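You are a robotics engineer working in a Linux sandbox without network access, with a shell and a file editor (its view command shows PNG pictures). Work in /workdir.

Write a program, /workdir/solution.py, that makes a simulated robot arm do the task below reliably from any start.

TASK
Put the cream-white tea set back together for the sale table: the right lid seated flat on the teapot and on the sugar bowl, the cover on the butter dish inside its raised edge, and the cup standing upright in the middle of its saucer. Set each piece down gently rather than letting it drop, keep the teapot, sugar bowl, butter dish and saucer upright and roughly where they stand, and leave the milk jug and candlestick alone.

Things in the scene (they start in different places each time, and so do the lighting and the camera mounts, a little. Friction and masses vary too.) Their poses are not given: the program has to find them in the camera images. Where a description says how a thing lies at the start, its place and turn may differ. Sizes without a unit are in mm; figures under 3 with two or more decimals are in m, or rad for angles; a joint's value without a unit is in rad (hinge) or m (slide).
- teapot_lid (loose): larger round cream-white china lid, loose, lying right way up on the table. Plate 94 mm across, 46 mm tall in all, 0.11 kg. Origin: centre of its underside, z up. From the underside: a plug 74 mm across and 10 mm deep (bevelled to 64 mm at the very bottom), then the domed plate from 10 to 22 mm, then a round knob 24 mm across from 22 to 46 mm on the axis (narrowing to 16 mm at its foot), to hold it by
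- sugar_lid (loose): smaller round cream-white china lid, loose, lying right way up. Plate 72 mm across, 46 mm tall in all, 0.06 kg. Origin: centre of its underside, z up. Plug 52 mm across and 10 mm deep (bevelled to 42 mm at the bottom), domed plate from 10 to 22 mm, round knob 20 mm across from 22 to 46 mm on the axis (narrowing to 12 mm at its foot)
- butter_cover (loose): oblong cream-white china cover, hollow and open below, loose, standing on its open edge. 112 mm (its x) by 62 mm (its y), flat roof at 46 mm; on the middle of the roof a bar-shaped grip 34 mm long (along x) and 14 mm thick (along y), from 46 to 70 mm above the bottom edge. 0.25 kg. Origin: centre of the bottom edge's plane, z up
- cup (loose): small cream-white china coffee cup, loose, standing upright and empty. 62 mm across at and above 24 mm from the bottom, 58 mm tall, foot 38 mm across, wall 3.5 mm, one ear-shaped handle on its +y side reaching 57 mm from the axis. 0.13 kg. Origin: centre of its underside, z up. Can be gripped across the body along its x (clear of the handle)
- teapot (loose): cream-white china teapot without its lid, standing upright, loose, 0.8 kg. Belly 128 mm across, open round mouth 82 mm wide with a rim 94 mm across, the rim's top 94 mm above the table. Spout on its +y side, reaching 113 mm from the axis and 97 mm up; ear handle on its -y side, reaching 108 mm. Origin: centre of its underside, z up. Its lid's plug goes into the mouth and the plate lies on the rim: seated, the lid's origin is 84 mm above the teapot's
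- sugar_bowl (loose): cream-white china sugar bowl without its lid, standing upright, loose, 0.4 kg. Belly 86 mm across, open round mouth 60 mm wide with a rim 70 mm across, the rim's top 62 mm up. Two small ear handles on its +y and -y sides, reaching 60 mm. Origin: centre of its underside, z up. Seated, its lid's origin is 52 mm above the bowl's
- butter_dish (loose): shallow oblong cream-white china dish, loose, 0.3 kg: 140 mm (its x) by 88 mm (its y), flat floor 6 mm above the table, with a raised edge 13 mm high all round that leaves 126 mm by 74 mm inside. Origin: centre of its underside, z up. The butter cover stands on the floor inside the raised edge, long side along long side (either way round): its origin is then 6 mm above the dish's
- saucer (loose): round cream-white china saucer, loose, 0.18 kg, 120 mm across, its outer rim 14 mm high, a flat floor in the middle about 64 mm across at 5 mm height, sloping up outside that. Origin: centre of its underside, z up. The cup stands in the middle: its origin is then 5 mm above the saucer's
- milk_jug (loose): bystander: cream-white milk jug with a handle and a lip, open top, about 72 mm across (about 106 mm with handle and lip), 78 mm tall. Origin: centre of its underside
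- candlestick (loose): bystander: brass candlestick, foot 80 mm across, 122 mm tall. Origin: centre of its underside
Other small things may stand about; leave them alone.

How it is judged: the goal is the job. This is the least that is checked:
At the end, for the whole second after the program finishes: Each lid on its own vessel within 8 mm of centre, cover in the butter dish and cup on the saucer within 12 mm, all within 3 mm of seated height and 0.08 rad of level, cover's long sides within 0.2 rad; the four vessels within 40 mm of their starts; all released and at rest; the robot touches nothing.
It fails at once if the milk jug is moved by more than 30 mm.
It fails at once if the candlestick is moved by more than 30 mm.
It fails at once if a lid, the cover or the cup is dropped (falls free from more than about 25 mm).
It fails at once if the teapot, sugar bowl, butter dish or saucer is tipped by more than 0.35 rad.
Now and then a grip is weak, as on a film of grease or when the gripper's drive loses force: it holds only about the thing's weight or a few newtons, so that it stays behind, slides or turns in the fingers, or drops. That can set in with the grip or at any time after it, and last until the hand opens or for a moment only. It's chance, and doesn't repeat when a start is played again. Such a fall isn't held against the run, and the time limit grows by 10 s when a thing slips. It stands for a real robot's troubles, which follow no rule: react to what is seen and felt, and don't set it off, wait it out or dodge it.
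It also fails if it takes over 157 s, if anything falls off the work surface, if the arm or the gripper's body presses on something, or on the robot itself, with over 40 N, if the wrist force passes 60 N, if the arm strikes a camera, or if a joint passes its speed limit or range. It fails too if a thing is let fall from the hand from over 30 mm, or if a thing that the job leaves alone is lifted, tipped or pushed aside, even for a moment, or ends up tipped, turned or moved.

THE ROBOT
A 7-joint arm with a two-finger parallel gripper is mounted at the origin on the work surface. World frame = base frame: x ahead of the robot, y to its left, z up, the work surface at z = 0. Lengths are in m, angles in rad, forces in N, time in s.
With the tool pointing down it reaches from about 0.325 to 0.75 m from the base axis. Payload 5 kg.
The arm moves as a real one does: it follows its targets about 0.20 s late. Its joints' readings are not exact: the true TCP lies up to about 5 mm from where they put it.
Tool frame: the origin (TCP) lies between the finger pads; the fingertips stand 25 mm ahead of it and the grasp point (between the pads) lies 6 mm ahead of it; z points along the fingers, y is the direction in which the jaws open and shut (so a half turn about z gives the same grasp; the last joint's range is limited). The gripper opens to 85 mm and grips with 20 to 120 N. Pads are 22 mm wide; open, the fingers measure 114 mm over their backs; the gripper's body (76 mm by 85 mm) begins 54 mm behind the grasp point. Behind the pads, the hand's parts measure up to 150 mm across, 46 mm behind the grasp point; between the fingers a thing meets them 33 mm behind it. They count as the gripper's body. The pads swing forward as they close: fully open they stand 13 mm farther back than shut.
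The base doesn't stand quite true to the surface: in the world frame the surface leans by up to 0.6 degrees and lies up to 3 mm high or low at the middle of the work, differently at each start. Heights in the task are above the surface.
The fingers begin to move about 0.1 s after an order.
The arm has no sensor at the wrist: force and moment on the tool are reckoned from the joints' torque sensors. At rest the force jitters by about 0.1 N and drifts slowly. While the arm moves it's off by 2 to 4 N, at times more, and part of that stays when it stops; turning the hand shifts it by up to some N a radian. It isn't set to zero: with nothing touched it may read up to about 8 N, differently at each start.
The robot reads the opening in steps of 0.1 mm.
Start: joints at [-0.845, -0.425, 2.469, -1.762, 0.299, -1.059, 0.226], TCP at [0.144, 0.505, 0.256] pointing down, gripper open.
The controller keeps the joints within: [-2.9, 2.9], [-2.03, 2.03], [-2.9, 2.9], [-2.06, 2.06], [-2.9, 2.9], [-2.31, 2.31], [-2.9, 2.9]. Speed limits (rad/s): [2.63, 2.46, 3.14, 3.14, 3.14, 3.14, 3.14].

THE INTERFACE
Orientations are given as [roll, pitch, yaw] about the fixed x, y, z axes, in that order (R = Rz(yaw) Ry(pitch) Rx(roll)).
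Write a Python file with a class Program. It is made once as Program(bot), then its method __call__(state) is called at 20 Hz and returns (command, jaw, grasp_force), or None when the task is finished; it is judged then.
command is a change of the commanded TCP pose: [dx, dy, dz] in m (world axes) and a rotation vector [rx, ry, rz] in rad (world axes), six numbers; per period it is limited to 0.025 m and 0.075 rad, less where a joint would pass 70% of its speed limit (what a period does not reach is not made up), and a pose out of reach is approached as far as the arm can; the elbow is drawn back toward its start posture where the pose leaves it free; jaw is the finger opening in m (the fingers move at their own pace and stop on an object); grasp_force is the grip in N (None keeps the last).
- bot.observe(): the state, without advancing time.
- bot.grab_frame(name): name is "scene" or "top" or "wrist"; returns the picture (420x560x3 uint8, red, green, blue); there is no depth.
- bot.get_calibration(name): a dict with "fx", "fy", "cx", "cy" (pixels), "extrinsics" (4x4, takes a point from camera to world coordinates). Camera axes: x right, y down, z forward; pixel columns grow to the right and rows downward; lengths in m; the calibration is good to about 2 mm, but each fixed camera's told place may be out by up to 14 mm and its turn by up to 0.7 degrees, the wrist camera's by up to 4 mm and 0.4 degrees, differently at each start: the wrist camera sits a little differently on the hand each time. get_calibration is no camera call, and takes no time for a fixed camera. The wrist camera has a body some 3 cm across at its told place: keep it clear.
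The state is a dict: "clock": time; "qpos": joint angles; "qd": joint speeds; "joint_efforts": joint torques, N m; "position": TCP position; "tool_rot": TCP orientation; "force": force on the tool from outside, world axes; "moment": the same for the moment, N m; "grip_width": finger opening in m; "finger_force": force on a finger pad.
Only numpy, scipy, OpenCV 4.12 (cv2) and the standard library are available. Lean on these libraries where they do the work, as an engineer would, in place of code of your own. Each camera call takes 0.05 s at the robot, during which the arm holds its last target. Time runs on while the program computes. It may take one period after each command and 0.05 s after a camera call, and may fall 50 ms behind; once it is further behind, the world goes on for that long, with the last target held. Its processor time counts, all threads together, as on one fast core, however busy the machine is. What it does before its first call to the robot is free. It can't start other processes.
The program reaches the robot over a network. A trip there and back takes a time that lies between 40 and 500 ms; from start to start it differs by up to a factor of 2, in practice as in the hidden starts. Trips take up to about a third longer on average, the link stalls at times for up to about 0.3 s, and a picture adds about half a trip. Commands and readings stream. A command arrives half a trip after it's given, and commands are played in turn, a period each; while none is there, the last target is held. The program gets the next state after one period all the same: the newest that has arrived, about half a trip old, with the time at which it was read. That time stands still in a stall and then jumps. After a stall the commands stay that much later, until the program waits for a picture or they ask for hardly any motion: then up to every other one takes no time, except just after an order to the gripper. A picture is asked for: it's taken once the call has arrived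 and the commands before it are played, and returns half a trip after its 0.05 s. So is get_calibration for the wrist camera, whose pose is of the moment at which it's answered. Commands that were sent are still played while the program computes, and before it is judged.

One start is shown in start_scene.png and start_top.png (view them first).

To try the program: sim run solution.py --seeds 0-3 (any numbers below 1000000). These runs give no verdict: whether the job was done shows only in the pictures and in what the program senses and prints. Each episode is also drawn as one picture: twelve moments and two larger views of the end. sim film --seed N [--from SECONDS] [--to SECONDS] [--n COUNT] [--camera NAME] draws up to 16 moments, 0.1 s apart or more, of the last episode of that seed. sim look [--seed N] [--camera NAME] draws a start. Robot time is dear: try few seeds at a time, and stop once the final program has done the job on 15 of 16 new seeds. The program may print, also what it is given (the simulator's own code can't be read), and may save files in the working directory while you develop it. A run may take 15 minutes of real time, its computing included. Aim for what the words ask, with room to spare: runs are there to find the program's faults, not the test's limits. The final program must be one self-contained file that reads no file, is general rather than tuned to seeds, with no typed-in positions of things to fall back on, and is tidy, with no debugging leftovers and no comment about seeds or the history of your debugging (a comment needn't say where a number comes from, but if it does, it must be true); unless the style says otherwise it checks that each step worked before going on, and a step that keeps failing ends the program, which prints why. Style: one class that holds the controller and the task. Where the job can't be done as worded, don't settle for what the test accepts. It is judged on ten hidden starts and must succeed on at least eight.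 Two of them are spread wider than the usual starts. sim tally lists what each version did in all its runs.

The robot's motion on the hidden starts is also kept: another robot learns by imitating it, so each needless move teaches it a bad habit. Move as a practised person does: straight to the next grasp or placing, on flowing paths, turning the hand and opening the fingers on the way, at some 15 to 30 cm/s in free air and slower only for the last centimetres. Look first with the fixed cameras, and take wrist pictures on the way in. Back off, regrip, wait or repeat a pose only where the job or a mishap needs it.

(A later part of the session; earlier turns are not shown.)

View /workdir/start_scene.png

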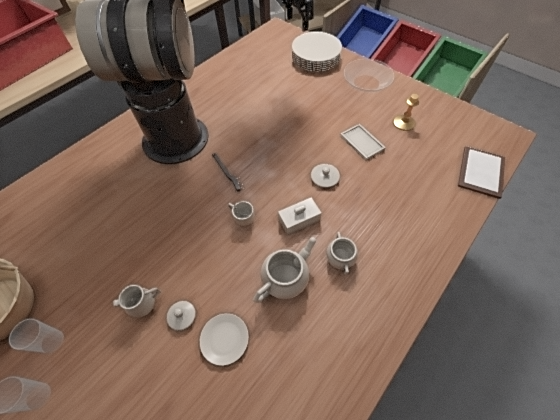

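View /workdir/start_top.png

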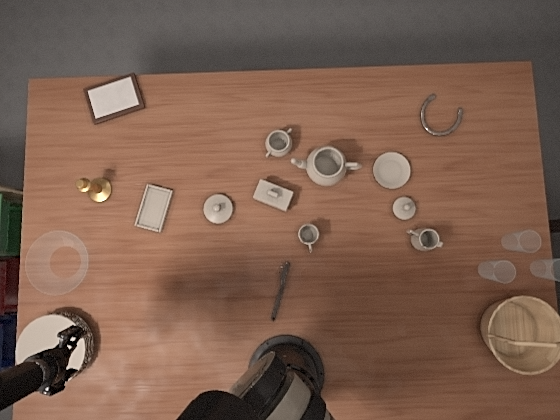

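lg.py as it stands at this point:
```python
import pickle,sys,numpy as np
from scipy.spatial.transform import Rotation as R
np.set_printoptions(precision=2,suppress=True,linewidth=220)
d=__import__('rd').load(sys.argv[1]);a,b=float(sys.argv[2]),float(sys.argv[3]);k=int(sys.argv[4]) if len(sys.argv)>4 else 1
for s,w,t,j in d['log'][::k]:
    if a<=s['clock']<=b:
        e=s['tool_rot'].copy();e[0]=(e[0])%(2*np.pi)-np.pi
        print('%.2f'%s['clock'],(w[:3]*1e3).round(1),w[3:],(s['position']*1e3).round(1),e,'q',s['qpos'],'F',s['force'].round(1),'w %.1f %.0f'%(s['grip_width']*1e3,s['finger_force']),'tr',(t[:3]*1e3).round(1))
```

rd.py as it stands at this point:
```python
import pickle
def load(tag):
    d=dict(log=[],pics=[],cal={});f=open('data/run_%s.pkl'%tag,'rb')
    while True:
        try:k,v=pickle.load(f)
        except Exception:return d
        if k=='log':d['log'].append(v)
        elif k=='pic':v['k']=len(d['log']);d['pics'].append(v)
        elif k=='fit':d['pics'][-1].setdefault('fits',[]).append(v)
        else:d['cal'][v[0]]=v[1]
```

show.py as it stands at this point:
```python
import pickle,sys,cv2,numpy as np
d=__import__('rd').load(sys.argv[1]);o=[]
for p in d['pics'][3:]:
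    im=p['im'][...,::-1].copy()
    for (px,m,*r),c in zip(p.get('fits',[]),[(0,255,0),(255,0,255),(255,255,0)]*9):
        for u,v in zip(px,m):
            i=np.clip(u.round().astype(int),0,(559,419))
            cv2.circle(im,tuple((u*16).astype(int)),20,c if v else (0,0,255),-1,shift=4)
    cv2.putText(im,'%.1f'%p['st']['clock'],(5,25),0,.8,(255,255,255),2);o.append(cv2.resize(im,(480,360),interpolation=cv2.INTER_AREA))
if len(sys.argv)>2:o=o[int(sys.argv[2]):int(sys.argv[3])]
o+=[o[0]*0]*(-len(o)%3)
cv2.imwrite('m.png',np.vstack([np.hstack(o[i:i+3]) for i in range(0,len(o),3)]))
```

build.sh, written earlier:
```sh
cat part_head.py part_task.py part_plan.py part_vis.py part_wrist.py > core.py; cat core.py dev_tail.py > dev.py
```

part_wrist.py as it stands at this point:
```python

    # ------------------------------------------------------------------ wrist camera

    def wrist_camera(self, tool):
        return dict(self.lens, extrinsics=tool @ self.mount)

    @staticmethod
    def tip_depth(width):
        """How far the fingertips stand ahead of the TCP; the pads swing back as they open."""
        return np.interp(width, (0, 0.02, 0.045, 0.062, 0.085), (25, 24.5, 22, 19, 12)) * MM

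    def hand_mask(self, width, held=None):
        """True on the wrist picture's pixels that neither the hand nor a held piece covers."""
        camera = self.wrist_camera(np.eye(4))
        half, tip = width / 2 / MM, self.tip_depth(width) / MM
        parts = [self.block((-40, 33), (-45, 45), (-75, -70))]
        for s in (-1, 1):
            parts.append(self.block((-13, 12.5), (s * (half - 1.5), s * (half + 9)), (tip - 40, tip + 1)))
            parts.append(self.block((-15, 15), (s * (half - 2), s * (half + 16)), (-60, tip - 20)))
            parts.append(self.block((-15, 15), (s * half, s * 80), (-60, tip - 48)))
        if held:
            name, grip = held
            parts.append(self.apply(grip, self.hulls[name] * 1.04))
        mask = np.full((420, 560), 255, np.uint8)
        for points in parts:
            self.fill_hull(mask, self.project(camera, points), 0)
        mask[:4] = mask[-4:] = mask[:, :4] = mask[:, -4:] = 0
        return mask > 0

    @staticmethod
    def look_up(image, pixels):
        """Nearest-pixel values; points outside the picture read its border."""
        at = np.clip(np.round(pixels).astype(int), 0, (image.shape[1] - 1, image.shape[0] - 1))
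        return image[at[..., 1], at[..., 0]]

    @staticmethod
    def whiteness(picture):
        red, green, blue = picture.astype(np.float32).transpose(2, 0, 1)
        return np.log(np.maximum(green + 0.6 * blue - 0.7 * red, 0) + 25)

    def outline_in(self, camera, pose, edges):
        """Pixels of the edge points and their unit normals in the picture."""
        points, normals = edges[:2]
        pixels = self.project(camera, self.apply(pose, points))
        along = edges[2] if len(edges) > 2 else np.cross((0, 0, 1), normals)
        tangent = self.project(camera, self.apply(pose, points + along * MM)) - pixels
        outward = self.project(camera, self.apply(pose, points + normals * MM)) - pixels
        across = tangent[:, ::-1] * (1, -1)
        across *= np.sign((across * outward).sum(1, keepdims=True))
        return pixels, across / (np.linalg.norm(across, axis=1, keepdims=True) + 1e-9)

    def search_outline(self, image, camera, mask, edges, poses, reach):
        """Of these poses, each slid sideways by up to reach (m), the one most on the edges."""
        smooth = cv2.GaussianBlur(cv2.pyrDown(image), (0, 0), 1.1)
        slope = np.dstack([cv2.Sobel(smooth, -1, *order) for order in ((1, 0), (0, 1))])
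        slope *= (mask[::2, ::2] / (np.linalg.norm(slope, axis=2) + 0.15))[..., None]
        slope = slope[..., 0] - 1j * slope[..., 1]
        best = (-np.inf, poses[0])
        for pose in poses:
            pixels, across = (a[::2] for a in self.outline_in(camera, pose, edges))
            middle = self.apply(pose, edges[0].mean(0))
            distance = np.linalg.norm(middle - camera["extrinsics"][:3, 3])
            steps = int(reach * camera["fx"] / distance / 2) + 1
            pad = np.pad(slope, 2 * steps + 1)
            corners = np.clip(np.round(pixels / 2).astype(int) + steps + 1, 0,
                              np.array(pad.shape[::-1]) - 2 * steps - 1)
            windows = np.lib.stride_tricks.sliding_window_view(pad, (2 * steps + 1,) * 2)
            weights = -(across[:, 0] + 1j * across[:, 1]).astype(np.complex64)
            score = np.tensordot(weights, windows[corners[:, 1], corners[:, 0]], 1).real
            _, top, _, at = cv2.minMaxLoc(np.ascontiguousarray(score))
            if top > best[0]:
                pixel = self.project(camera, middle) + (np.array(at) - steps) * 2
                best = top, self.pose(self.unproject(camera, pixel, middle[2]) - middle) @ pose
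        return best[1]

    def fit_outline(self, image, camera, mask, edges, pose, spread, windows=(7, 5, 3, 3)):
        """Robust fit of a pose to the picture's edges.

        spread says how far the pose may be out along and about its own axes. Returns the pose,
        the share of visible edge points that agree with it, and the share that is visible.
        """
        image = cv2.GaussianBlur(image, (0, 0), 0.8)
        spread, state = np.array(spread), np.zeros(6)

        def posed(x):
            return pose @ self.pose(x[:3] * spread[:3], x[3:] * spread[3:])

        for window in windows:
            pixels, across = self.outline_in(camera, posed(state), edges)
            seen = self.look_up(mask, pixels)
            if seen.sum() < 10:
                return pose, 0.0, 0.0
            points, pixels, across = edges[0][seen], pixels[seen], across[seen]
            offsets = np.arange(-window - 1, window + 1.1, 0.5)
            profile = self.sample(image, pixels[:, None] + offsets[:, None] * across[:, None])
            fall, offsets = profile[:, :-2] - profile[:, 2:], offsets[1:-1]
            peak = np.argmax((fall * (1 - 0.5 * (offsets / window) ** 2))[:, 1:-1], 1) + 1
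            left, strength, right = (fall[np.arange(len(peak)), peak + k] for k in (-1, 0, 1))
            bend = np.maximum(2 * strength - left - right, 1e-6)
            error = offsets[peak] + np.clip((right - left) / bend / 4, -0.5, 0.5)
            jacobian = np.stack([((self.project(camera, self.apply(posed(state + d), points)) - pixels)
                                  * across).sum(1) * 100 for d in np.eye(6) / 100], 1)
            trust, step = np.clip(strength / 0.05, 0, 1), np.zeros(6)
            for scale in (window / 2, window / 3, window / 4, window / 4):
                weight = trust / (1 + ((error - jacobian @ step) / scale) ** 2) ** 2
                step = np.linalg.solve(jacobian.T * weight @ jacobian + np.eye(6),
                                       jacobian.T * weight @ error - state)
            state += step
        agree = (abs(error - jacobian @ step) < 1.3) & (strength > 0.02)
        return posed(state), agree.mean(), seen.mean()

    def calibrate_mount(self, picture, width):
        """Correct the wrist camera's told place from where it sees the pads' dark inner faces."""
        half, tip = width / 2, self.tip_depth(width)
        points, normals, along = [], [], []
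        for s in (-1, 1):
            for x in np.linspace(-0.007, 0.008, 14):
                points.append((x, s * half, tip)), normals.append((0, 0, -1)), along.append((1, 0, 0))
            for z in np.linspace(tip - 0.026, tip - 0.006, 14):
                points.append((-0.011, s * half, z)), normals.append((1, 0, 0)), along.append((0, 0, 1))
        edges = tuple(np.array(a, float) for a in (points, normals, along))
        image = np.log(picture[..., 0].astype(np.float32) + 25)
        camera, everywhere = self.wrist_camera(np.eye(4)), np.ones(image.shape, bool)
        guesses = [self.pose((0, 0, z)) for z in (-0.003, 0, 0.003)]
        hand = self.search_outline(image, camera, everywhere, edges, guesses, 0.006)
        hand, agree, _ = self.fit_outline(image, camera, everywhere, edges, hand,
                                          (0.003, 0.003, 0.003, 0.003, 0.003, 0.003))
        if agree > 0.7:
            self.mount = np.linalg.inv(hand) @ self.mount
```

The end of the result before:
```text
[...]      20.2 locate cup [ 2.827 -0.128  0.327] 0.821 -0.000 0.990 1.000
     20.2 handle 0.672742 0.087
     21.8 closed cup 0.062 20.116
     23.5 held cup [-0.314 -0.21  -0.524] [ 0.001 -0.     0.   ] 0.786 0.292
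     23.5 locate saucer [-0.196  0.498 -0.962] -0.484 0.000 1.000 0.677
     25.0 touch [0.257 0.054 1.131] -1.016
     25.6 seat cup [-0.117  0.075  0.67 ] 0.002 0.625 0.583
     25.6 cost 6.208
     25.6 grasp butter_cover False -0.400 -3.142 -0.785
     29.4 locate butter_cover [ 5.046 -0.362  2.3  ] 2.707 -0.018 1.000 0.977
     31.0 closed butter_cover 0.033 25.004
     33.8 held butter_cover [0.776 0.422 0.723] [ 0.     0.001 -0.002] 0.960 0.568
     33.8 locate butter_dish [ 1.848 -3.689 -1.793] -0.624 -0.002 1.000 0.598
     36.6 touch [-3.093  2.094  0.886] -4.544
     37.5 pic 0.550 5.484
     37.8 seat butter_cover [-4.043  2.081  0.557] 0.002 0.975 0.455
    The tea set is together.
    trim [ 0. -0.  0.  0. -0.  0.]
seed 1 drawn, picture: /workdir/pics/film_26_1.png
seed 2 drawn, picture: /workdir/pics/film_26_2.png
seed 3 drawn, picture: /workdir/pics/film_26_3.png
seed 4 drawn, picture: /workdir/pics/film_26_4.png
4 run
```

```bash
cd /workdir; f(){ python3 lg.py $@ | sed 's/q \[[^]]*\]//; s/tr.*//'; echo; }; f 78154 17.6 19; f 78154 8.3 9.1;  f 19805 7.5 8.3; f 49676 34.6 37.2 2; cat > pk.py <<'E'
import rd,sys,numpy as np
for tag in sys.argv[1:]:
    d=rd.load(tag);F=np.array([l[0]['force'] for l in d['log']]);t=np.array([l[0]['clock'] for l in d['log']]);m=np.linalg.norm(F-np.median(F,0),axis=1);o=[]
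    while m.max()>11:
        i=m.argmax();o.append((t[i],m[i],'close' if d['log'][i][3]==0 else 'open'));m[abs(t-t[i])<1]=0
    print(tag,' '.join('%.1fs:%.0f%s'%x for x in sorted(o)))
E
python3 pk.py 46952 19805 78154 49676; python3 show.py 46952; mv m.png m2.png; python3 show.py 78154
```

View /workdir/m.png

View /workdir/m2.png

```text
17.62 [ 513.8 -388.5   83.8] [ 0.   -0.25 -1.92] [ 514.8 -379.9  117.9] [ 0.   -0.25 -1.91]  F [ 1.5 -0.8 -1.4] w 13.4 25 
17.67 [ 513.8 -388.5   81.7] [ 0.   -0.25 -1.92] [ 512.8 -383.9  110.5] [ 0.   -0.25 -1.91]  F [ 1.3 -1.9 -1.8] w 13.4 25 
17.73 [ 513.8 -388.5   80. ] [ 0.   -0.25 -1.92] [ 511.  -387.   102.2] [-0.   -0.25 -1.92]  F [ 1.4 -0.8 -1.9] w 13.4 25 
17.77 [ 513.8 -388.6   78.6] [ 0.   -0.25 -1.92] [ 510.3 -388.3   96.1] [-0.   -0.25 -1.92]  F [ 0.9 -1.1 -3.4] w 13.4 25 
17.83 [ 513.8 -388.6   77.5] [ 0.   -0.25 -1.92] [ 510.6 -388.6   90.6] [-0.   -0.25 -1.92]  F [ 1.6 -0.4 -2.4] w 13.4 25 
17.88 [ 513.8 -388.6   76.6] [ 0.   -0.25 -1.92] [ 511.3 -388.4   87.7] [-0.   -0.25 -1.92]  F [ 1.3  0.2 -2.8] w 13.4 25 
17.93 [ 513.8 -388.6   75.9] [ 0.   -0.25 -1.92] [ 512.3 -387.9   85.2] [-0.   -0.25 -1.92]  F [ 1.5 -0.2 -1.7] w 13.4 25 
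17.98 [ 513.8 -388.6   75.4] [ 0.   -0.25 -1.92] [ 513.5 -387.4   83.5] [ 0.   -0.25 -1.92]  F [ 1.  -0.4 -1.8] w 13.4 25 
18.02 [ 513.8 -388.6   74.9] [ 0.   -0.25 -1.92] [ 514.3 -387.2   82.5] [ 0.   -0.25 -1.92]  F [ 0.7 -0.8 -1.8] w 13.4 25 
18.07 [ 513.8 -388.6   74.5] [ 0.   -0.25 -1.92] [ 515.  -387.1   81.3] [ 0.   -0.25 -1.92]  F [ 0.8 -1.3 -2. ] w 13.4 25 
18.12 [ 513.8 -388.6   74.1] [ 0.   -0.25 -1.92] [ 515.3 -387.2   80.3] [ 0.01 -0.24 -1.92]  F [ 1.  -1.5 -1.4] w 13.4 25 
18.18 [ 513.8 -388.6   73.7] [ 0.   -0.25 -1.92] [ 515.2 -387.4   79.3] [ 0.01 -0.24 -1.92]  F [ 1.8 -2.  -1.3] w 13.4 25 
18.23 [ 513.8 -388.6   73.4] [ 0.   -0.25 -1.92] [ 515.  -387.6   78.3] [ 0.01 -0.24 -1.92]  F [ 2.  -2.2 -1.1] w 13.4 25 
18.27 [ 513.8 -388.6   77.8] [ 0.   -0.25 -1.92] [ 514.7 -387.9   77.3] [ 0.01 -0.24 -1.92]  F [ 2.7 -3.2  9.2] w 13.4 27 

8.32 [546.4 409.4 104.1] [-0.02  0.35  0.29] [546.4 408.  110.4] [-0.03  0.35  0.29]  F [ 1.9 -2.1 -1.8] w 18.7 23 
8.38 [546.4 409.4 103.7] [-0.02  0.35  0.29] [547.  410.3 112.6] [-0.02  0.35  0.29]  F [ 2.5 -1.6 -1.6] w 18.7 23 
8.43 [546.4 409.4 103.4] [-0.02  0.35  0.29] [547.4 411.9 114.1] [-0.02  0.34  0.3 ]  F [ 2.1 -2.1 -1.2] w 18.7 23 
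8.47 [546.4 409.4 103. ] [-0.02  0.35  0.29] [547.5 412.5 114.3] [-0.02  0.34  0.3 ]  F [ 1.6 -1.8 -1.3] w 18.7 23 
8.53 [546.4 409.4 102.8] [-0.02  0.35  0.29] [547.5 412.4 113.2] [-0.02  0.34  0.3 ]  F [ 1.7 -1.3 -1.6] w 18.7 23 
8.57 [546.4 409.4 102.5] [-0.02  0.35  0.29] [547.3 411.9 111.4] [-0.02  0.35  0.3 ]  F [ 2.6 -0.6 -1.7] w 18.7 23 
8.62 [546.4 409.4 102.3] [-0.02  0.35  0.29] [547.  411.3 109.2] [-0.02  0.35  0.29]  F [ 2.2 -0.1 -1.2] w 18.7 23 
8.68 [546.4 409.4 107.4] [-0.02  0.35  0.29] [546.6 410.7 106.9] [-0.02  0.35  0.29]  F [1.7 0.  2.4] w 18.7 24 
8.72 [546.4 409.4 107.4] [-0.02  0.35  0.29] [546.3 410.1 105. ] [-0.02  0.35  0.29]  F [1.  0.4 5.8] w 18.7 24 
8.78 [546.4 409.4 107.4] [-0.02  0.35  0.29] [546.1 409.7 103.7] [-0.02  0.35  0.29]  F [0.5 0.2 6.7] w 18.7 24 
8.82 [546.4 409.4 107.4] [-0.02  0.35  0.29] [546.  409.5 103. ] [-0.02  0.35  0.29]  F [-1.2 -1.7 14.5] w 18.7 25 
8.88 [546.4 409.4 107.4] [-0.02  0.35  0.29] [546.  409.4 102.9] [-0.02  0.35  0.29]  F [-1.6 -1.3 17. ] w 18.7 25 
8.93 [546.4 409.4 107.5] [-0.02  0.35  0.29] [546.  409.5 103. ] [-0.02  0.35  0.29]  F [ 1.9  0.4 -0.4] w 21.1 0 

7.50 [483.4 412.4 104.6] [0.   0.1  1.29] [483.3 412.2 113.4] [0.   0.11 1.29]  F [-1.  -0.6 -6.1] w 18.7 23 
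7.56 [483.4 412.4 104.2] [0.   0.1  1.29] [483.4 412.7 111.8] [0.   0.1  1.29]  F [-1.3 -1.4 -5.6] w 18.7 23 
7.60 [483.4 412.4 103.8] [0.   0.1  1.29] [483.5 412.9 110.9] [0.   0.1  1.29]  F [-0.8 -1.3 -5.4] w 18.7 23 
7.66 [483.4 412.4 103.4] [0.   0.1  1.29] [483.6 413.  109.6] [0.   0.1  1.29]  F [-0.8 -1.6 -6.2] w 18.7 23 
7.71 [483.4 412.4 103.1] [0.   0.1  1.29] [483.6 413.  108.5] [0.   0.1  1.29]  F [-0.7 -1.7 -6.5] w 18.7 23 
7.76 [483.4 412.4 102.9] [0.   0.1  1.29] [483.6 413.  107.5] [0.   0.1  1.29]  F [-0.8 -1.6 -6.2] w 18.7 23 
7.80 [483.4 412.4 102.6] [0.   0.1  1.29] [483.6 412.9 106.7] [0.   0.1  1.29]  F [-0.8 -1.  -6.6] w 18.7 23 
7.86 [483.4 412.4 106.4] [0.   0.1  1.29] [483.6 412.8 105.9] [0.   0.1  1.29]  F [-4.1 -0.7 25.4] w 18.7 26 
7.90 [483.4 412.4 106.4] [0.   0.1  1.29] [483.6 412.7 105.7] [0.   0.1  1.29]  F [-7.8  2.1 43.7] w 18.7 27 
7.96 [483.4 412.4 106.4] [0.   0.1  1.29] [483.7 412.8 105.6] [0.   0.1  1.29]  F [-9.7 -0.8 44.6] w 18.7 28 
7.99 [483.4 412.4 106.4] [0.   0.1  1.29] [483.7 412.8 105.6] [0.   0.1  1.29]  F [-10.6  -2.7  46.1] w 18.7 28 
8.06 [483.4 412.4 106.4] [0.   0.1  1.29] [483.7 412.9 105.5] [0.   0.1  1.29]  F [-7.7 -4.1 36.1] w 18.7 27 
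8.11 [483.4 412.4 106.4] [0.   0.1  1.29] [483.6 412.9 105.3] [0.   0.1  1.29]  F [-0.5 -2.  -6.1] w 21.1 0 

34.67 [ 552.6 -426.2  100.7] [-0.   -0.4  -0.79] [ 515.5 -392.2  148. ] [-0.   -0.4  -0.95]  F [-3.7  2.9 -4. ] w 33.4 24 
34.77 [ 553.7 -427.3   93.8] [-0.   -0.4  -0.79] [ 524.7 -397.3  145.1] [ 0.   -0.4  -0.89]  F [-4.6  2.8 -4.8] w 33.4 24 
34.87 [ 554.2 -427.8   89.3] [-0.   -0.4  -0.79] [ 533.6 -405.7  140.5] [ 0.02 -0.4  -0.86]  F [-3.6  2.9 -3.9] w 33.4 24 
34.97 [ 554.4 -428.    86.5] [-0.   -0.4  -0.79] [ 538.6 -416.1  131.8] [ 0.02 -0.4  -0.84]  F [-2.7  2.7 -4.4] w 33.4 24 
35.06 [ 554.4 -428.    84.6] [-0.   -0.4  -0.79] [ 541.9 -422.5  119.2] [ 0.   -0.4  -0.82]  F [-3.5  2.4 -3.4] w 33.4 24 
35.17 [ 554.5 -428.1   83.4] [-0.   -0.4  -0.79] [ 544.2 -425.   103.7] [-0.01 -0.39 -0.81]  F [-4.8  2.4 -3.5] w 33.4 24 
35.27 [ 554.5 -428.1   82.6] [-0.   -0.4  -0.79] [ 546.1 -425.6   94.8] [-0.01 -0.39 -0.8 ]  F [-3.8  2.1 -4.1] w 33.4 24 
35.37 [ 554.5 -428.1   81.8] [-0.   -0.4  -0.79] [ 548.4 -425.7   91.1] [-0.01 -0.39 -0.8 ]  F [-3.6  1.6 -4.2] w 33.4 24 
35.47 [ 554.5 -428.1   81.3] [-0.   -0.4  -0.79] [ 550.4 -425.5   89.5] [-0.  -0.4 -0.8]  F [-4.1  2.3 -4.8] w 33.4 24 
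35.57 [ 554.5 -428.1   80.9] [-0.   -0.4  -0.79] [ 551.3 -425.3   88.6] [-0.  -0.4 -0.8]  F [-5.   2.5 -4.7] w 33.4 24 
35.67 [ 554.5 -428.1   80.5] [-0.   -0.4  -0.79] [ 551.7 -425.5   87.8] [ 0.  -0.4 -0.8]  F [-5.   2.5 -4.6] w 33.4 24 
35.77 [ 554.5 -428.1   80.1] [-0.   -0.4  -0.79] [ 551.7 -425.6   86.9] [ 0.  -0.4 -0.8]  F [-4.9  2.9 -4. ] w 33.4 24 
35.87 [ 554.5 -428.1   79.7] [-0.   -0.4  -0.79] [ 551.6 -425.7   85.9] [-0.  -0.4 -0.8]  F [-4.9  3.  -3.8] w 33.4 24 
35.97 [ 554.5 -428.1   79.3] [-0.   -0.4  -0.79] [ 551.4 -425.8   85. ] [-0.  -0.4 -0.8]  F [-4.8  3.1 -3.7] w 33.4 24 
36.07 [ 554.5 -428.1   78.9] [-0.   -0.4  -0.79] [ 551.3 -425.8   84.5] [-0.  -0.4 -0.8]  F [-4.3  3.5 -3.8] w 33.4 24 
36.17 [ 554.5 -428.1   78.5] [-0.   -0.4  -0.79] [ 551.3 -425.9   84.2] [-0.  -0.4 -0.8]  F [-4.   3.3 -4.1] w 33.4 24 
36.27 [ 554.5 -428.1   78.1] [-0.   -0.4  -0.79] [ 551.4 -425.9   83.8] [-0.  -0.4 -0.8]  F [-4.1  3.6 -3.9] w 33.4 24 
36.36 [ 554.5 -428.1   77.7] [-0.   -0.4  -0.79] [ 551.3 -425.9   83.4] [-0.  -0.4 -0.8]  F [-4.   3.5 -3.8] w 33.4 24 
36.47 [ 554.5 -428.1   77.3] [-0.   -0.4  -0.79] [ 551.3 -425.9   82.9] [-0.  -0.4 -0.8]  F [-3.5  3.  -3.1] w 33.4 24 
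36.57 [ 554.5 -428.1   83. ] [-0.   -0.4  -0.79] [ 551.4 -426.    82.5] [-0.  -0.4 -0.8]  F [-4.   4.3  0.8] w 33.4 24 
36.67 [ 554.5 -428.1   83. ] [-0.   -0.4  -0.79] [ 551.4 -426.    82.2] [-0.  -0.4 -0.8]  F [-3.8  4.4  1.1] w 33.4 25 
36.76 [ 554.5 -428.1   83. ] [-0.   -0.4  -0.79] [ 551.4 -426.    81.9] [-0.  -0.4 -0.8]  F [-3.5  3.9  1.1] w 33.4 25 
36.86 [ 554.5 -428.1   83. ] [-0.   -0.4  -0.79] [ 551.4 -426.    81.4] [-0.  -0.4 -0.8]  F [-3.7  3.8  1.1] w 33.4 25 
36.97 [ 554.5 -428.1   83.1] [-0.   -0.4  -0.79] [ 550.5 -426.2   81.5] [-0.  -0.4 -0.8]  F [-3.1  3.4 -2.3] w 37.0 0 

46952 5.1s:16close 9.3s:28open 13.0s:32close 17.4s:22open 21.1s:15close 28.9s:14close 33.5s:23open
19805 8.0s:53open 12.6s:19close 22.5s:14close 26.0s:59open 30.5s:18close 35.1s:53open
78154 4.8s:14close 8.9s:18open 13.2s:11close
49676 9.3s:26open 13.7s:29close 17.8s:30open 21.8s:29close 25.2s:37open 31.0s:18close
```

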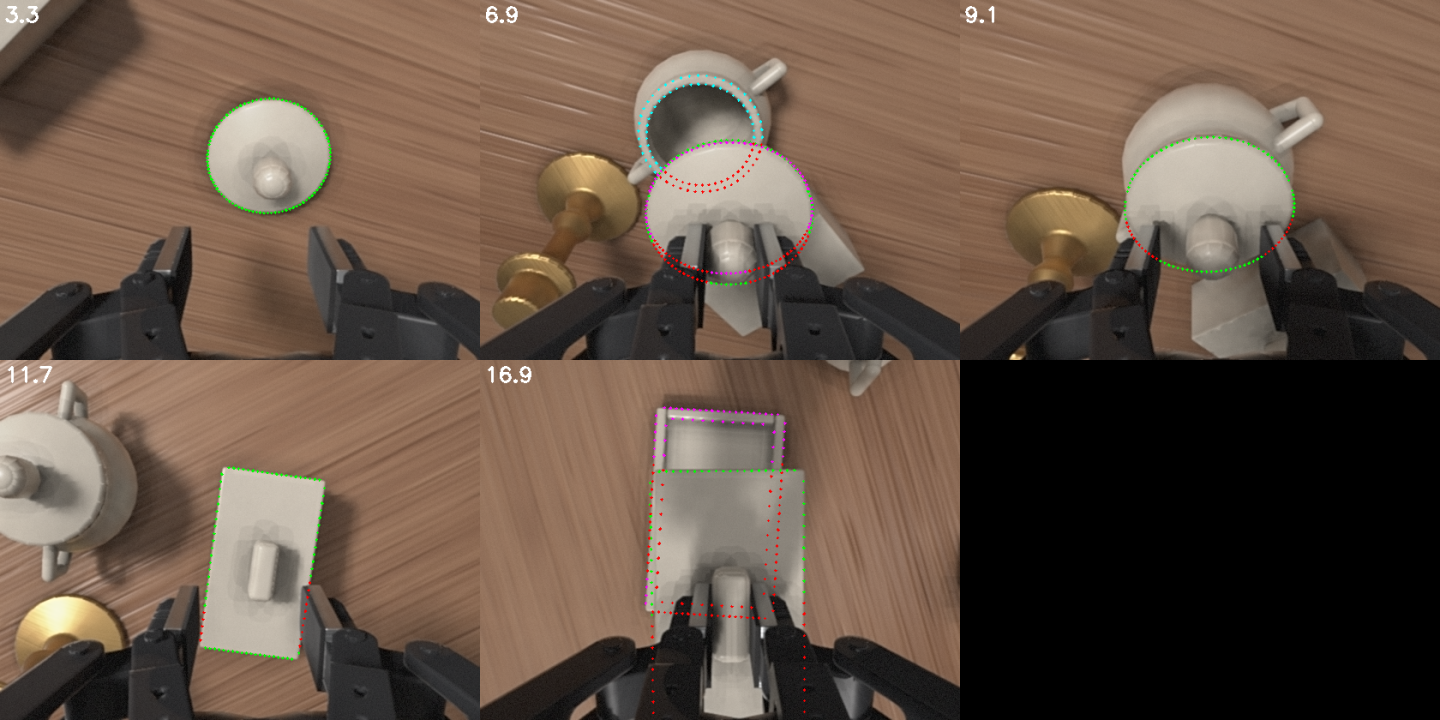

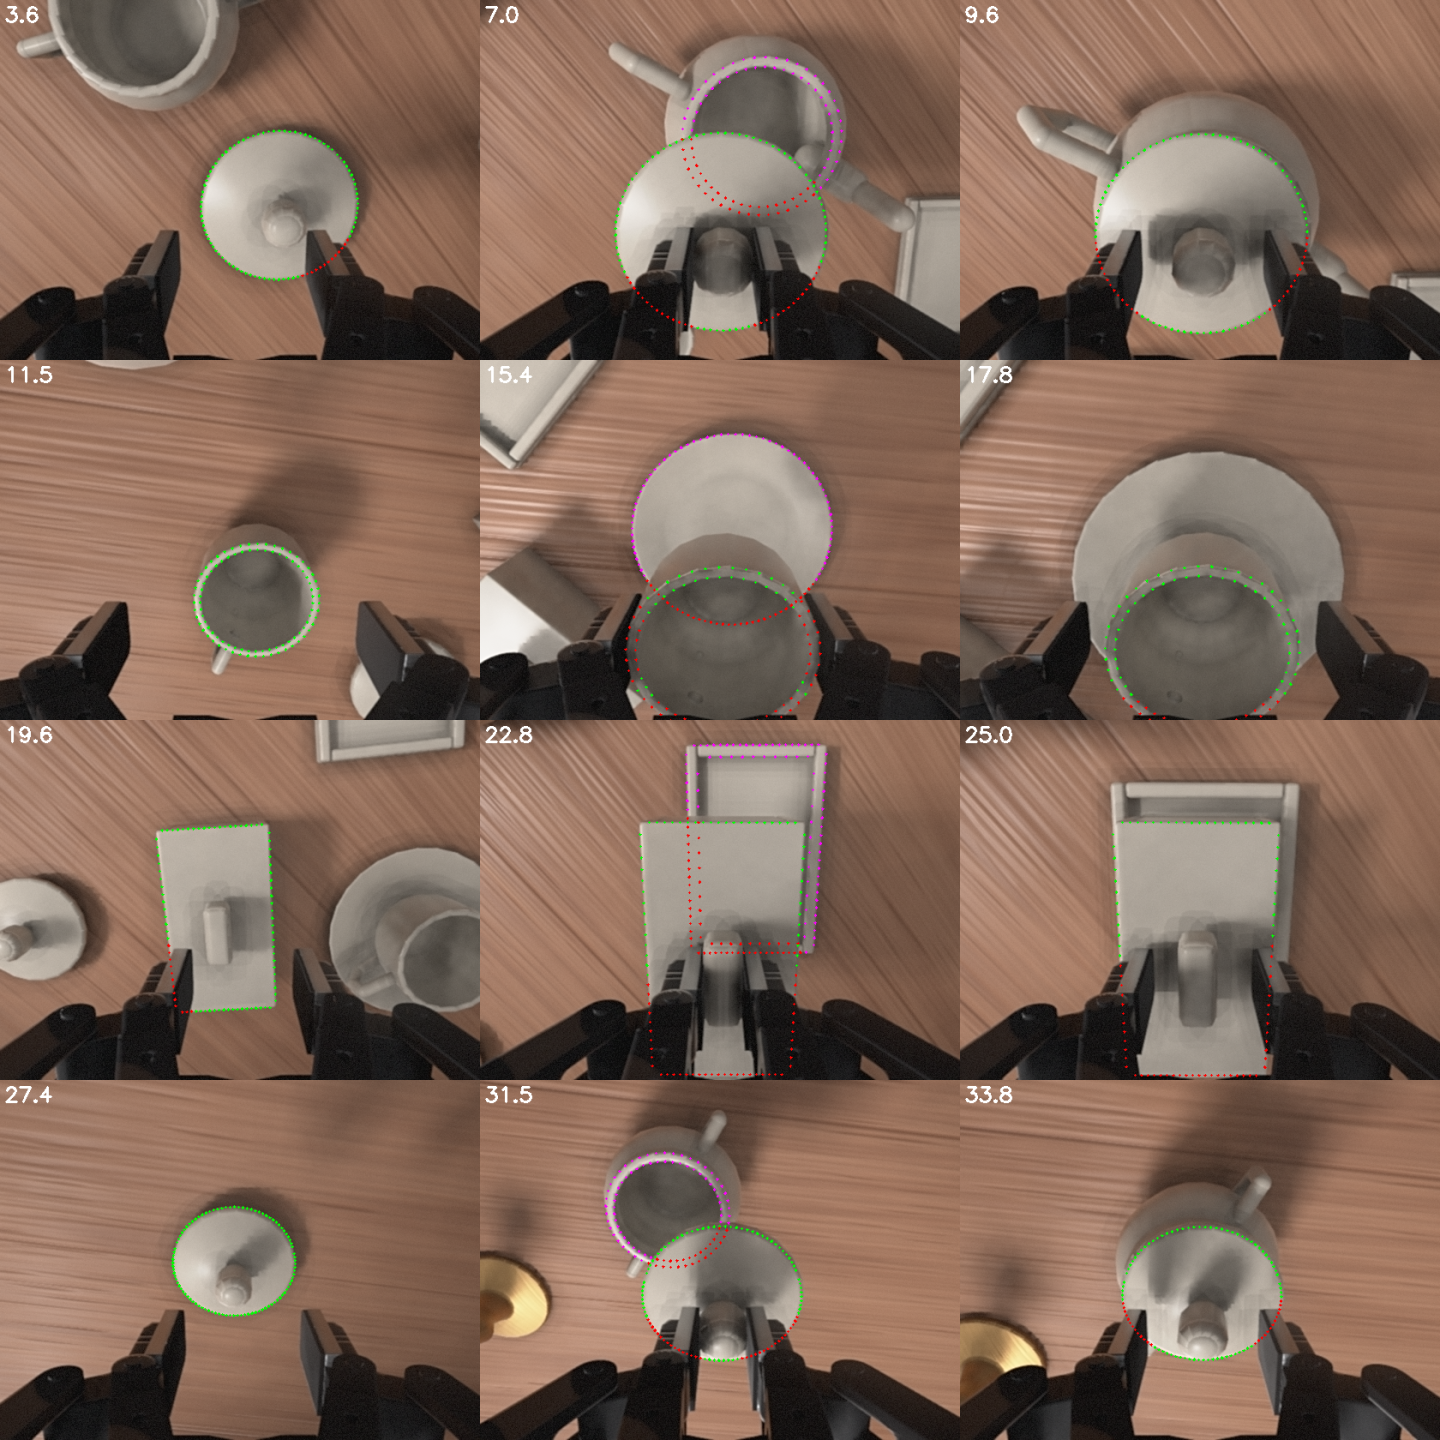

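```bash
cd /workdir; cat > replay.py <<'E'
import pickle,glob,sys,rd
exec(open('core.py').read())
np.set_printoptions(precision=2,suppress=True,linewidth=190)
Program.note=lambda *a:0
p=Program(None)
def cases(tags):
  for tag in tags:
    d=rd.load(tag);L=d['log'];p.lens=d['cal']['wrist']
    top,sc=(p.read_view(d['pics'][i]['im'],d['cal'][n]) for i,n in ((1,'top'),(2,'scene')));F=p.identify(top,sc,list(SHAPES),[])
    P=[x for x in d['pics'][3:] if 'fits' in x]
    for a,b,c in zip(P[::3],P[1::3],P[2::3]):
        Ta=a['fits'][0][2][0];n=min(JOBS,key=lambda n:np.linalg.norm(F[n][:2,3]-Ta[:2,3]))
        k=next(i for i in range(a['k'],len(L)) if L[i][0]['finger_force']>14)
        Fz=[l[0]['force'][2] for l in L];j=next((i for i in range(b['k']+15,c['k']) if Fz[i]-np.median(Fz[i-8:i-1])>2.5),None)
        if j is None:continue
        yield tag,n,a,b,c,L[k][0],L[j][0],F
tl=lambda s:p.tool_pose(p.measured_way(s,0))
if __name__=='__main__':
  R={}
  for tag,n,a,b,c,close,touch,F in cases(sys.argv[1:]):
    p.mount=a['mount'];v=JOBS[n]['vessel']
    ta=a['fits'][0][3]['extrinsics']@np.linalg.inv(p.mount);tb=b['fits'][-1][3]['extrinsics']@np.linalg.inv(p.mount)
    p.things={n:a['fits'][0][2][0],v:b['fits'][-1][2][0]}
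    T=p.locate(n,a['im'],ta,p.hand_mask(a['st']['grip_width']))
    g=np.linalg.inv(tl(close))@T;g=p.pose((0,-p.apply(g,np.array([0,0,JOBS[n]['pinch']]))[1],0))@g
    p.state=b['st'];h=p.locate_held(n,b['im'],g);V=p.locate(v,b['im'],tb,p.hand_mask(b['st']['grip_width'],(n,h)))
    cam=p.wrist_camera(np.eye(4));fr,ag,_=p.fit_outline(p.whiteness(b['im']),cam,p.hand_mask(b['st']['grip_width']),p.edges_from(cam,n,h),h,(.004,.004,.004,.06,.06,.02*(n=='butter_cover')),(4,3,3))
    pin=np.array([0,0,JOBS[n]['pinch']]);rel=lambda x:np.r_[(p.apply(x,pin)-p.apply(g,pin))*1e3,(g[:3,:3]@Rotation.from_matrix(g[:3,:3].T@x[:3,:3]).as_rotvec())[:2]]
    e=[((tl(touch)@x)[2,3]-V[2,3]-JOBS[n]['seat'])*1e3 for x in (g,h,fr)]
    R.setdefault(n,[]).append(e)
    print(tag,'%-12s'%n,'z %.1f %.1f'%(T[2,3]*1e3,V[2,3]*1e3),'held',rel(h),'free',rel(fr),'%.2f'%ag,'touch(pick,held,free)',np.array(e),'lean %.2f'%close['tool_rot'][1])
  for n in R:print(n,np.mean(R[n],0),np.std(R[n],0))
E
python3 replay.py 25741 46952 19805 78154 49676
python3 - <<'E'
s=open('/workdir/part_wrist.py').read()
s=s.replace("        image = cv2.GaussianBlur(image, (0, 0), 0.8)\n","        image = cv2.GaussianBlur(np.exp(image), (0, 0), 0.8)\n")
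s=s.replace("            fall, offsets = profile","            profile /= profile.mean(1, keepdims=True)\n            fall, offsets = profile")
open('/workdir/part_wrist.py','w').write(s)
E
sh build.sh; python3 replay.py 25741 46952 19805 78154 49676;  python3 lg.py 49676 31.2 35.2 3
```

```text
25741 butter_cover z 2.8 -0.7 held [-0.14  0.06  0.21  0.   -0.01] free [-0.14  0.19  0.18  0.01 -0.01] 1.00 touch(pick,held,free) [0.3  0.12 0.15] lean 0.25
25741 teapot_lid   z -1.6 -0.4 held [ 0.91 -0.13 -1.    0.    0.02] free [ 0.55  0.04 -1.24  0.01  0.03] 0.91 touch(pick,held,free) [0.26 1.2  1.47] lean 0.05
25741 sugar_lid    z 0.7 1.6 held [ 0.5  -0.76  0.84 -0.   -0.01] free [ 0.59 -0.89  1.01 -0.01 -0.01] 0.79 touch(pick,held,free) [39.54 38.66 38.47] lean 0.15
25741 cup          z -0.0 2.2 held [ 2.03 -0.14 -1.01  0.01 -0.  ] free [ 1.86 -0.12 -0.77  0.02 -0.01] 0.75 touch(pick,held,free) [-1.03  0.   -0.25] lean -0.00
46952 teapot_lid   z 0.7 -3.2 held [-1.77 -0.76  3.65  0.   -0.02] free [-1.32 -0.92  4.2  -0.   -0.04] 0.87 touch(pick,held,free) [ 2.5  -1.2  -1.73] lean -0.00
46952 cup          z -2.3 -1.1 held [ 0.73 -0.1  -0.87 -0.   -0.  ] free [ 0.38 -0.12 -0.61 -0.   -0.01] 0.75 touch(pick,held,free) [-1.59 -0.75 -0.99] lean 0.05
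46952 butter_cover z -3.6 -5.2 held [ 2.3  -0.36 -0.43 -0.    0.  ] free [ 2.32 -0.6  -0.45 -0.01  0.  ] 0.96 touch(pick,held,free) [0.33 0.77 0.79] lean -0.00
46952 sugar_lid    z 1.6 -2.0 held [-2.43 -0.43  6.62 -0.01 -0.  ] free [-3.21 -1.62  6.55 -0.04  0.01] 0.86 touch(pick,held,free) [5.96 0.13 0.42] lean 0.25
19805 sugar_lid    z 0.8 -1.0 held [-2.02 -0.11  0.81  0.    0.01] free [-2.6  -0.29  0.37 -0.01  0.03] 0.97 touch(pick,held,free) [2.85 2.26 2.77] lean 0.10
19805 butter_cover z 0.2 1.3 held [ 2.04 -0.    0.88 -0.   -0.01] free [ 2.01  0.    1.01 -0.   -0.02] 0.86 touch(pick,held,free) [ 1.61 -0.06 -0.16] lean 0.45
19805 teapot_lid   z -2.7 -4.7 held [-0.23 -0.14  0.98  0.    0.  ] free [-0.25 -0.12  0.97  0.    0.  ] 0.96 touch(pick,held,free) [3.11 2.12 2.13] lean -0.00
19805 cup          z -2.6 -2.5 held [ 0.87 -0.42 -0.25  0.    0.  ] free [ 1.31 -0.37 -0.82  0.01  0.01] 0.78 touch(pick,held,free) [1.42 1.5  1.96] lean 0.20
78154 sugar_lid    z -3.5 -2.5 held [-2.22  0.58  1.55  0.03  0.11] free [-2.21  0.71  1.53  0.03  0.11] 0.83 touch(pick,held,free) [31.8  30.75 30.77] lean 0.20
49676 sugar_lid    z 3.4 2.0 held [-4.78 -1.36  3.71 -0.02  0.03] free [-4.96 -1.81  3.   -0.04  0.04] 0.86 touch(pick,held,free) [ 0.95 -2.72 -1.98] lean -0.00
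49676 teapot_lid   z 0.8 -1.7 held [-3.35 -0.94  0.7  -0.    0.  ] free [-5.09 -1.28  1.32 -0.01  0.06] 0.81 touch(pick,held,free) [53.28 52.38 51.75] lean -0.05
49676 cup          z 0.8 -0.5 held [-0.31 -0.18 -0.55  0.   -0.  ] free [-0.26 -0.25 -0.72  0.   -0.  ] 0.79 touch(pick,held,free) [0.58 1.13 1.3 ] lean -0.00
49676 butter_cover z 2.7 -0.7 held [0.71 0.42 0.68 0.   0.  ] free [0.44 0.37 0.62 0.   0.02] 0.92 touch(pick,held,free) [1.28 0.92 0.88] lean -0.40
butter_cover [0.88 0.44 0.42] [0.58 0.41 0.43]
teapot_lid [14.79 13.63 13.41] [22.25 22.41 22.19]
sugar_lid [16.22 13.81 14.09] [16.15 17.31 17.01]
cup [-0.15  0.47  0.51] [1.21 0.9  1.18]
25741 butter_cover z 2.1 -1.6 held [-0.07  0.06 -0.14  0.   -0.01] free [-0.08  0.22 -0.15  0.01 -0.01] 1.00 touch(pick,held,free) [0.52 0.67 0.69] lean 0.25
25741 teapot_lid   z -2.2 -0.5 held [ 1.01 -0.06 -1.17  0.01  0.02] free [ 0.73  0.22 -1.46  0.02  0.03] 0.94 touch(pick,held,free) [-0.25  0.86  1.18] lean 0.05
25741 sugar_lid    z -0.3 2.0 held [ 0.74 -0.74  0.05 -0.   -0.01] free [ 0.64 -1.24  0.14 -0.02 -0.01] 0.86 touch(pick,held,free) [38.02 37.88 37.81] lean 0.15
25741 cup          z -0.3 1.8 held [ 2.2  -0.15 -1.33  0.01 -0.  ] free [ 2.22 -0.14 -1.27  0.01  0.  ] 0.81 touch(pick,held,free) [-0.78  0.57  0.5 ] lean -0.00
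46952 teapot_lid   z 0.0 -2.9 held [-1.62 -0.73  3.19  0.   -0.02] free [-1.11 -0.79  3.81 -0.   -0.04] 0.85 touch(pick,held,free) [ 1.58 -1.66 -2.26] lean -0.00
46952 cup          z -2.4 -1.5 held [ 0.88 -0.09 -1.05 -0.   -0.  ] free [ 0.51 -0.07 -0.61 -0.   -0.01] 0.79 touch(pick,held,free) [-1.23 -0.22 -0.64] lean 0.05
46952 butter_cover z -4.1 -5.9 held [ 2.4  -0.34 -0.62 -0.    0.  ] free [ 2.45 -0.48 -0.79 -0.01 -0.  ] 0.98 touch(pick,held,free) [0.59 1.22 1.4 ] lean -0.00
46952 sugar_lid    z 0.3 -2.6 held [-2.72 -0.62  5.49 -0.01  0.01] free [-2.7  -1.61  5.37 -0.04  0.01] 0.89 touch(pick,held,free) [5.2  0.55 0.69] lean 0.25
19805 sugar_lid    z -0.2 -1.1 held [-2.06 -0.07  0.1   0.    0.01] free [-2.33 -0.24 -0.25 -0.    0.02] 0.95 touch(pick,held,free) [1.9  2.01 2.4 ] lean 0.10
19805 butter_cover z -0.4 0.7 held [ 2.02  0.01  0.47 -0.   -0.01] free [ 2.    0.04  0.48  0.   -0.01] 0.84 touch(pick,held,free) [1.61 0.33 0.32] lean 0.45
19805 teapot_lid   z -3.4 -4.4 held [-0.1  -0.15  0.55  0.   -0.  ] free [-0.08 -0.06  0.6   0.   -0.  ] 0.96 touch(pick,held,free) [2.14 1.59 1.54] lean -0.00
19805 cup          z -2.8 -2.9 held [ 0.75 -0.46 -0.21  0.    0.  ] free [ 1.49 -0.44 -1.18  0.01  0.01] 0.86 touch(pick,held,free) [1.72 1.77 2.58] lean 0.20
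78154 sugar_lid    z -4.4 -2.7 held [-2.45  0.31  1.73  0.02  0.14] free [-2.5   0.5   1.66  0.03  0.14] 0.88 touch(pick,held,free) [31.07 29.91 30.  ] lean 0.20
49676 sugar_lid    z 2.6 2.4 held [-4.26 -0.74  3.69 -0.    0.01] free [-4.79 -1.49  2.69 -0.03  0.04] 0.90 touch(pick,held,free) [-0.27 -3.93 -2.9 ] lean -0.00
49676 teapot_lid   z 0.3 -1.3 held [-3.88 -0.37  0.99  0.01  0.  ] free [-4.75  0.33  0.62  0.03  0.04] 0.80 touch(pick,held,free) [52.33 51.12 51.49] lean -0.05
49676 cup          z 0.9 -0.9 held [-0.33 -0.15 -0.52  0.   -0.  ] free [-0.32 -0.19 -0.56  0.    0.  ] 0.79 touch(pick,held,free) [1.05 1.57 1.61] lean -0.00
49676 butter_cover z 2.2 -1.3 held [ 0.65  0.4   0.37 -0.    0.  ] free [ 0.51  0.11  0.42 -0.01  0.01] 0.98 touch(pick,held,free) [1.42 1.33 1.23] lean -0.40
butter_cover [1.04 0.89 0.91] [0.48 0.41 0.43]
teapot_lid [13.95 12.98 12.99] [22.17 22.05 22.28]
sugar_lid [15.18 13.28 13.6 ] [16.05 17.13 16.85]
cup [0.19 0.92 1.01] [1.23 0.8  1.21]
31.32 [ 387.1 -337.1  107.8] [-0.   -0.4  -3.11] [ 386.9 -336.8   79.8] [-0.   -0.4   3.12] q [-2.85 -1.3   2.16 -1.49  0.85 -1.28  2.29] F [-1.8  1.1 -5.4] w 33.4 24 tr [0. 0. 0.]
31.47 [ 389.9 -338.3  129.9] [-0.   -0.4  -2.98] [ 385.7 -337.4   84.2] [-0.   -0.4   3.12] q [-2.85 -1.29  2.15 -1.49  0.85 -1.29  2.29] F [-2.3 -0.  -6.2] w 33.4 24 tr [0. 0. 0.]
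31.61 [ 396.6 -341.2  142.5] [-0.  -0.4 -2.8] [ 385.1 -338.5   97.5] [ 0.   -0.4  -3.13] q [-2.84 -1.27  2.14 -1.49  0.83 -1.3   2.27] F [-2.2 -0.8 -5.4] w 33.4 24 tr [0. 0. 0.]
31.76 [ 405.8 -345.2  148. ] [-0.   -0.4  -2.61] [ 387.4 -339.2  119. ] [-0.   -0.4  -3.04] q [-2.81 -1.23  2.12 -1.51  0.79 -1.29  2.2 ] F [-1.9  0.1 -5.2] w 33.4 24 tr [0. 0. 0.]
31.92 [ 416.1 -349.7  150.3] [-0.   -0.4  -2.42] [ 394.2 -340.4  137. ] [ 0.   -0.39 -2.88] q [-2.76 -1.19  2.11 -1.55  0.74 -1.25  2.08] F [-1.8 -1.2 -2.7] w 33.4 24 tr [0. 0. 0.]
32.07 [ 426.7 -354.3  151. ] [-0.   -0.4  -2.24] [ 402.3 -343.6  146.3] [ 0.   -0.39 -2.7 ] q [-2.71 -1.15  2.12 -1.6   0.69 -1.18  1.96] F [-3.9 -0.2 -4. ] w 33.4 24 tr [0. 0. 0.]
32.21 [ 437.4 -359.   151.2] [-0.   -0.4  -2.05] [ 410.7 -347.5  149.8] [ 0.   -0.4  -2.53] q [-2.67 -1.12  2.14 -1.64  0.64 -1.1   1.84] F [-2.3  1.4 -4.8] w 33.4 24 tr [0. 0. 0.]
32.37 [ 447.6 -363.4  151.4] [-0.   -0.4  -1.87] [ 421.3 -352.3  151.7] [ 0.   -0.4  -2.33] q [-2.64 -1.07  2.17 -1.7   0.58 -0.99  1.72] F [-1.5  2.9 -5.7] w 33.4 24 tr [0. 0. 0.]
32.52 [ 457.  -367.6  151.6] [-0.   -0.4  -1.71] [ 431.8 -356.9  152.4] [ 0.   -0.4  -2.15] q [-2.61 -1.02  2.2  -1.76  0.52 -0.88  1.6 ] F [-2.8  1.9 -5.6] w 33.4 24 tr [0. 0. 0.]
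32.67 [ 465.7 -371.3  151.8] [-0.   -0.4  -1.56] [ 442.1 -360.9  152.9] [ 0.   -0.4  -1.97] q [-2.59 -0.97  2.24 -1.82  0.47 -0.77  1.49] F [-2.9  2.9 -3.8] w 33.4 24 tr [0. 0. 0.]
32.82 [ 474.  -374.9  152. ] [-0.   -0.4  -1.43] [ 451.8 -365.1  153.1] [ 0.  -0.4 -1.8] q [-2.58 -0.92  2.27 -1.87  0.42 -0.68  1.37] F [-3.8  2.7 -3.9] w 33.4 24 tr [0. 0. 0.]
32.96 [ 482.1 -378.5  152.2] [-0.   -0.4  -1.31] [ 460.8 -368.3  153.3] [ 0.   -0.4  -1.65] q [-2.58 -0.87  2.31 -1.91  0.38 -0.59  1.27] F [-3.1  1.8 -4.1] w 33.4 24 tr [0. 0. 0.]
33.12 [ 490.3 -382.1  152.2] [-0.  -0.4 -1.2] [ 470.3 -371.7  153.4] [ 0.  -0.4 -1.5] q [-2.59 -0.83  2.34 -1.95  0.34 -0.51  1.17] F [-3.9  3.  -4.5] w 33.4 24 tr [0. 0. 0.]
33.27 [ 498.5 -386.   151.7] [-0.  -0.4 -1.1] [ 478.4 -375.3  153.5] [ 0.   -0.4  -1.38] q [-2.61 -0.79  2.38 -1.97  0.3  -0.45  1.08] F [-2.9  2.4 -5.3] w 33.4 24 tr [0. 0. 0.]
33.42 [ 503.3 -388.3  151.1] [-0.   -0.4  -1.05] [ 486.6 -378.9  153.6] [ 0.   -0.4  -1.26] q [-2.64 -0.76  2.41 -1.99  0.26 -0.4   0.99] F [-2.4  3.5 -5.8] w 33.4 24 tr [0. 0. 0.]
33.57 [ 503.9 -388.6  151. ] [-0.   -0.4  -1.04] [ 494.8 -382.6  153.5] [ 0.   -0.4  -1.16] q [-2.68 -0.73  2.46 -1.99  0.23 -0.37  0.91] F [-3.5  3.1 -4.2] w 33.4 24 tr [0. 0. 0.]
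33.84 [ 504.5 -389.   150.9] [-0.   -0.4  -1.03] [ 502.  -388.4  152.9] [ 0.   -0.4  -1.06] q [-2.72 -0.7   2.5  -1.99  0.2  -0.33  0.82] F [-3.2  2.5 -3.4] w 33.4 24 tr [0. 0. 0.]
34.12 [ 509.2 -391.6  149.8] [-0.   -0.4  -0.99] [ 504.  -387.8  150.6] [-0.   -0.4  -1.04] q [-2.73 -0.71  2.51 -1.98  0.2  -0.33  0.8 ] F [-2.9  2.7 -3.5] w 33.4 24 tr [0. 0. 0.]
34.27 [ 521. -399.  145.] [-0.  -0.4 -0.9] [ 503.9 -388.3  150.7] [-0.   -0.4  -1.04] q [-2.73 -0.71  2.51 -1.98  0.2  -0.33  0.8 ] F [-3.   2.8 -3.5] w 33.4 24 tr [0. 0. 0.]
34.42 [ 538.3 -413.1  130.5] [-0.   -0.4  -0.82] [ 504.7 -388.9  150.9] [-0.   -0.4  -1.03] q [-2.73 -0.71  2.51 -1.98  0.21 -0.33  0.79] F [-3.7  3.4 -3.7] w 33.4 24 tr [0. 0. 0.]
34.57 [ 549.7 -423.5  110.8] [-0.   -0.4  -0.79] [ 509.2 -389.7  149.7] [-0.   -0.4  -0.99] q [-2.75 -0.71  2.53 -1.97  0.2  -0.32  0.76] F [-4.4  3.3 -4.1] w 33.4 24 tr [0. 0. 0.]
34.72 [ 553.3 -426.9   96.9] [-0.   -0.4  -0.79] [ 519.8 -394.4  146.7] [ 0.   -0.4  -0.92] q [-2.8  -0.7   2.58 -1.94  0.19 -0.31  0.68] F [-4.7  3.4 -3.7] w 33.4 24 tr [0. 0. 0.]
34.87 [ 554.2 -427.8   89.3] [-0.   -0.4  -0.79] [ 533.6 -405.7  140.5] [ 0.02 -0.4  -0.86] q [-2.87 -0.73  2.61 -1.87  0.28 -0.31  0.51] F [-3.6  2.9 -3.9] w 33.4 24 tr [0. 0. 0.]
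35.02 [ 554.4 -428.    85.4] [-0.   -0.4  -0.79] [ 540.4 -420.4  125.3] [ 0.01 -0.4  -0.83] q [-2.9  -0.81  2.55 -1.79  0.5  -0.35  0.26] F [-3.1  3.3 -2.6] w 33.4 24 tr [0. 0. 0.]
35.17 [ 554.5 -428.1   83.4] [-0.   -0.4  -0.79] [ 544.2 -425.   103.7] [-0.01 -0.39 -0.81] q [-2.9  -0.9   2.5  -1.73  0.69 -0.37  0.08] F [-4.8  2.4 -3.5] w 33.4 24 tr [0. 0. 0.]
```

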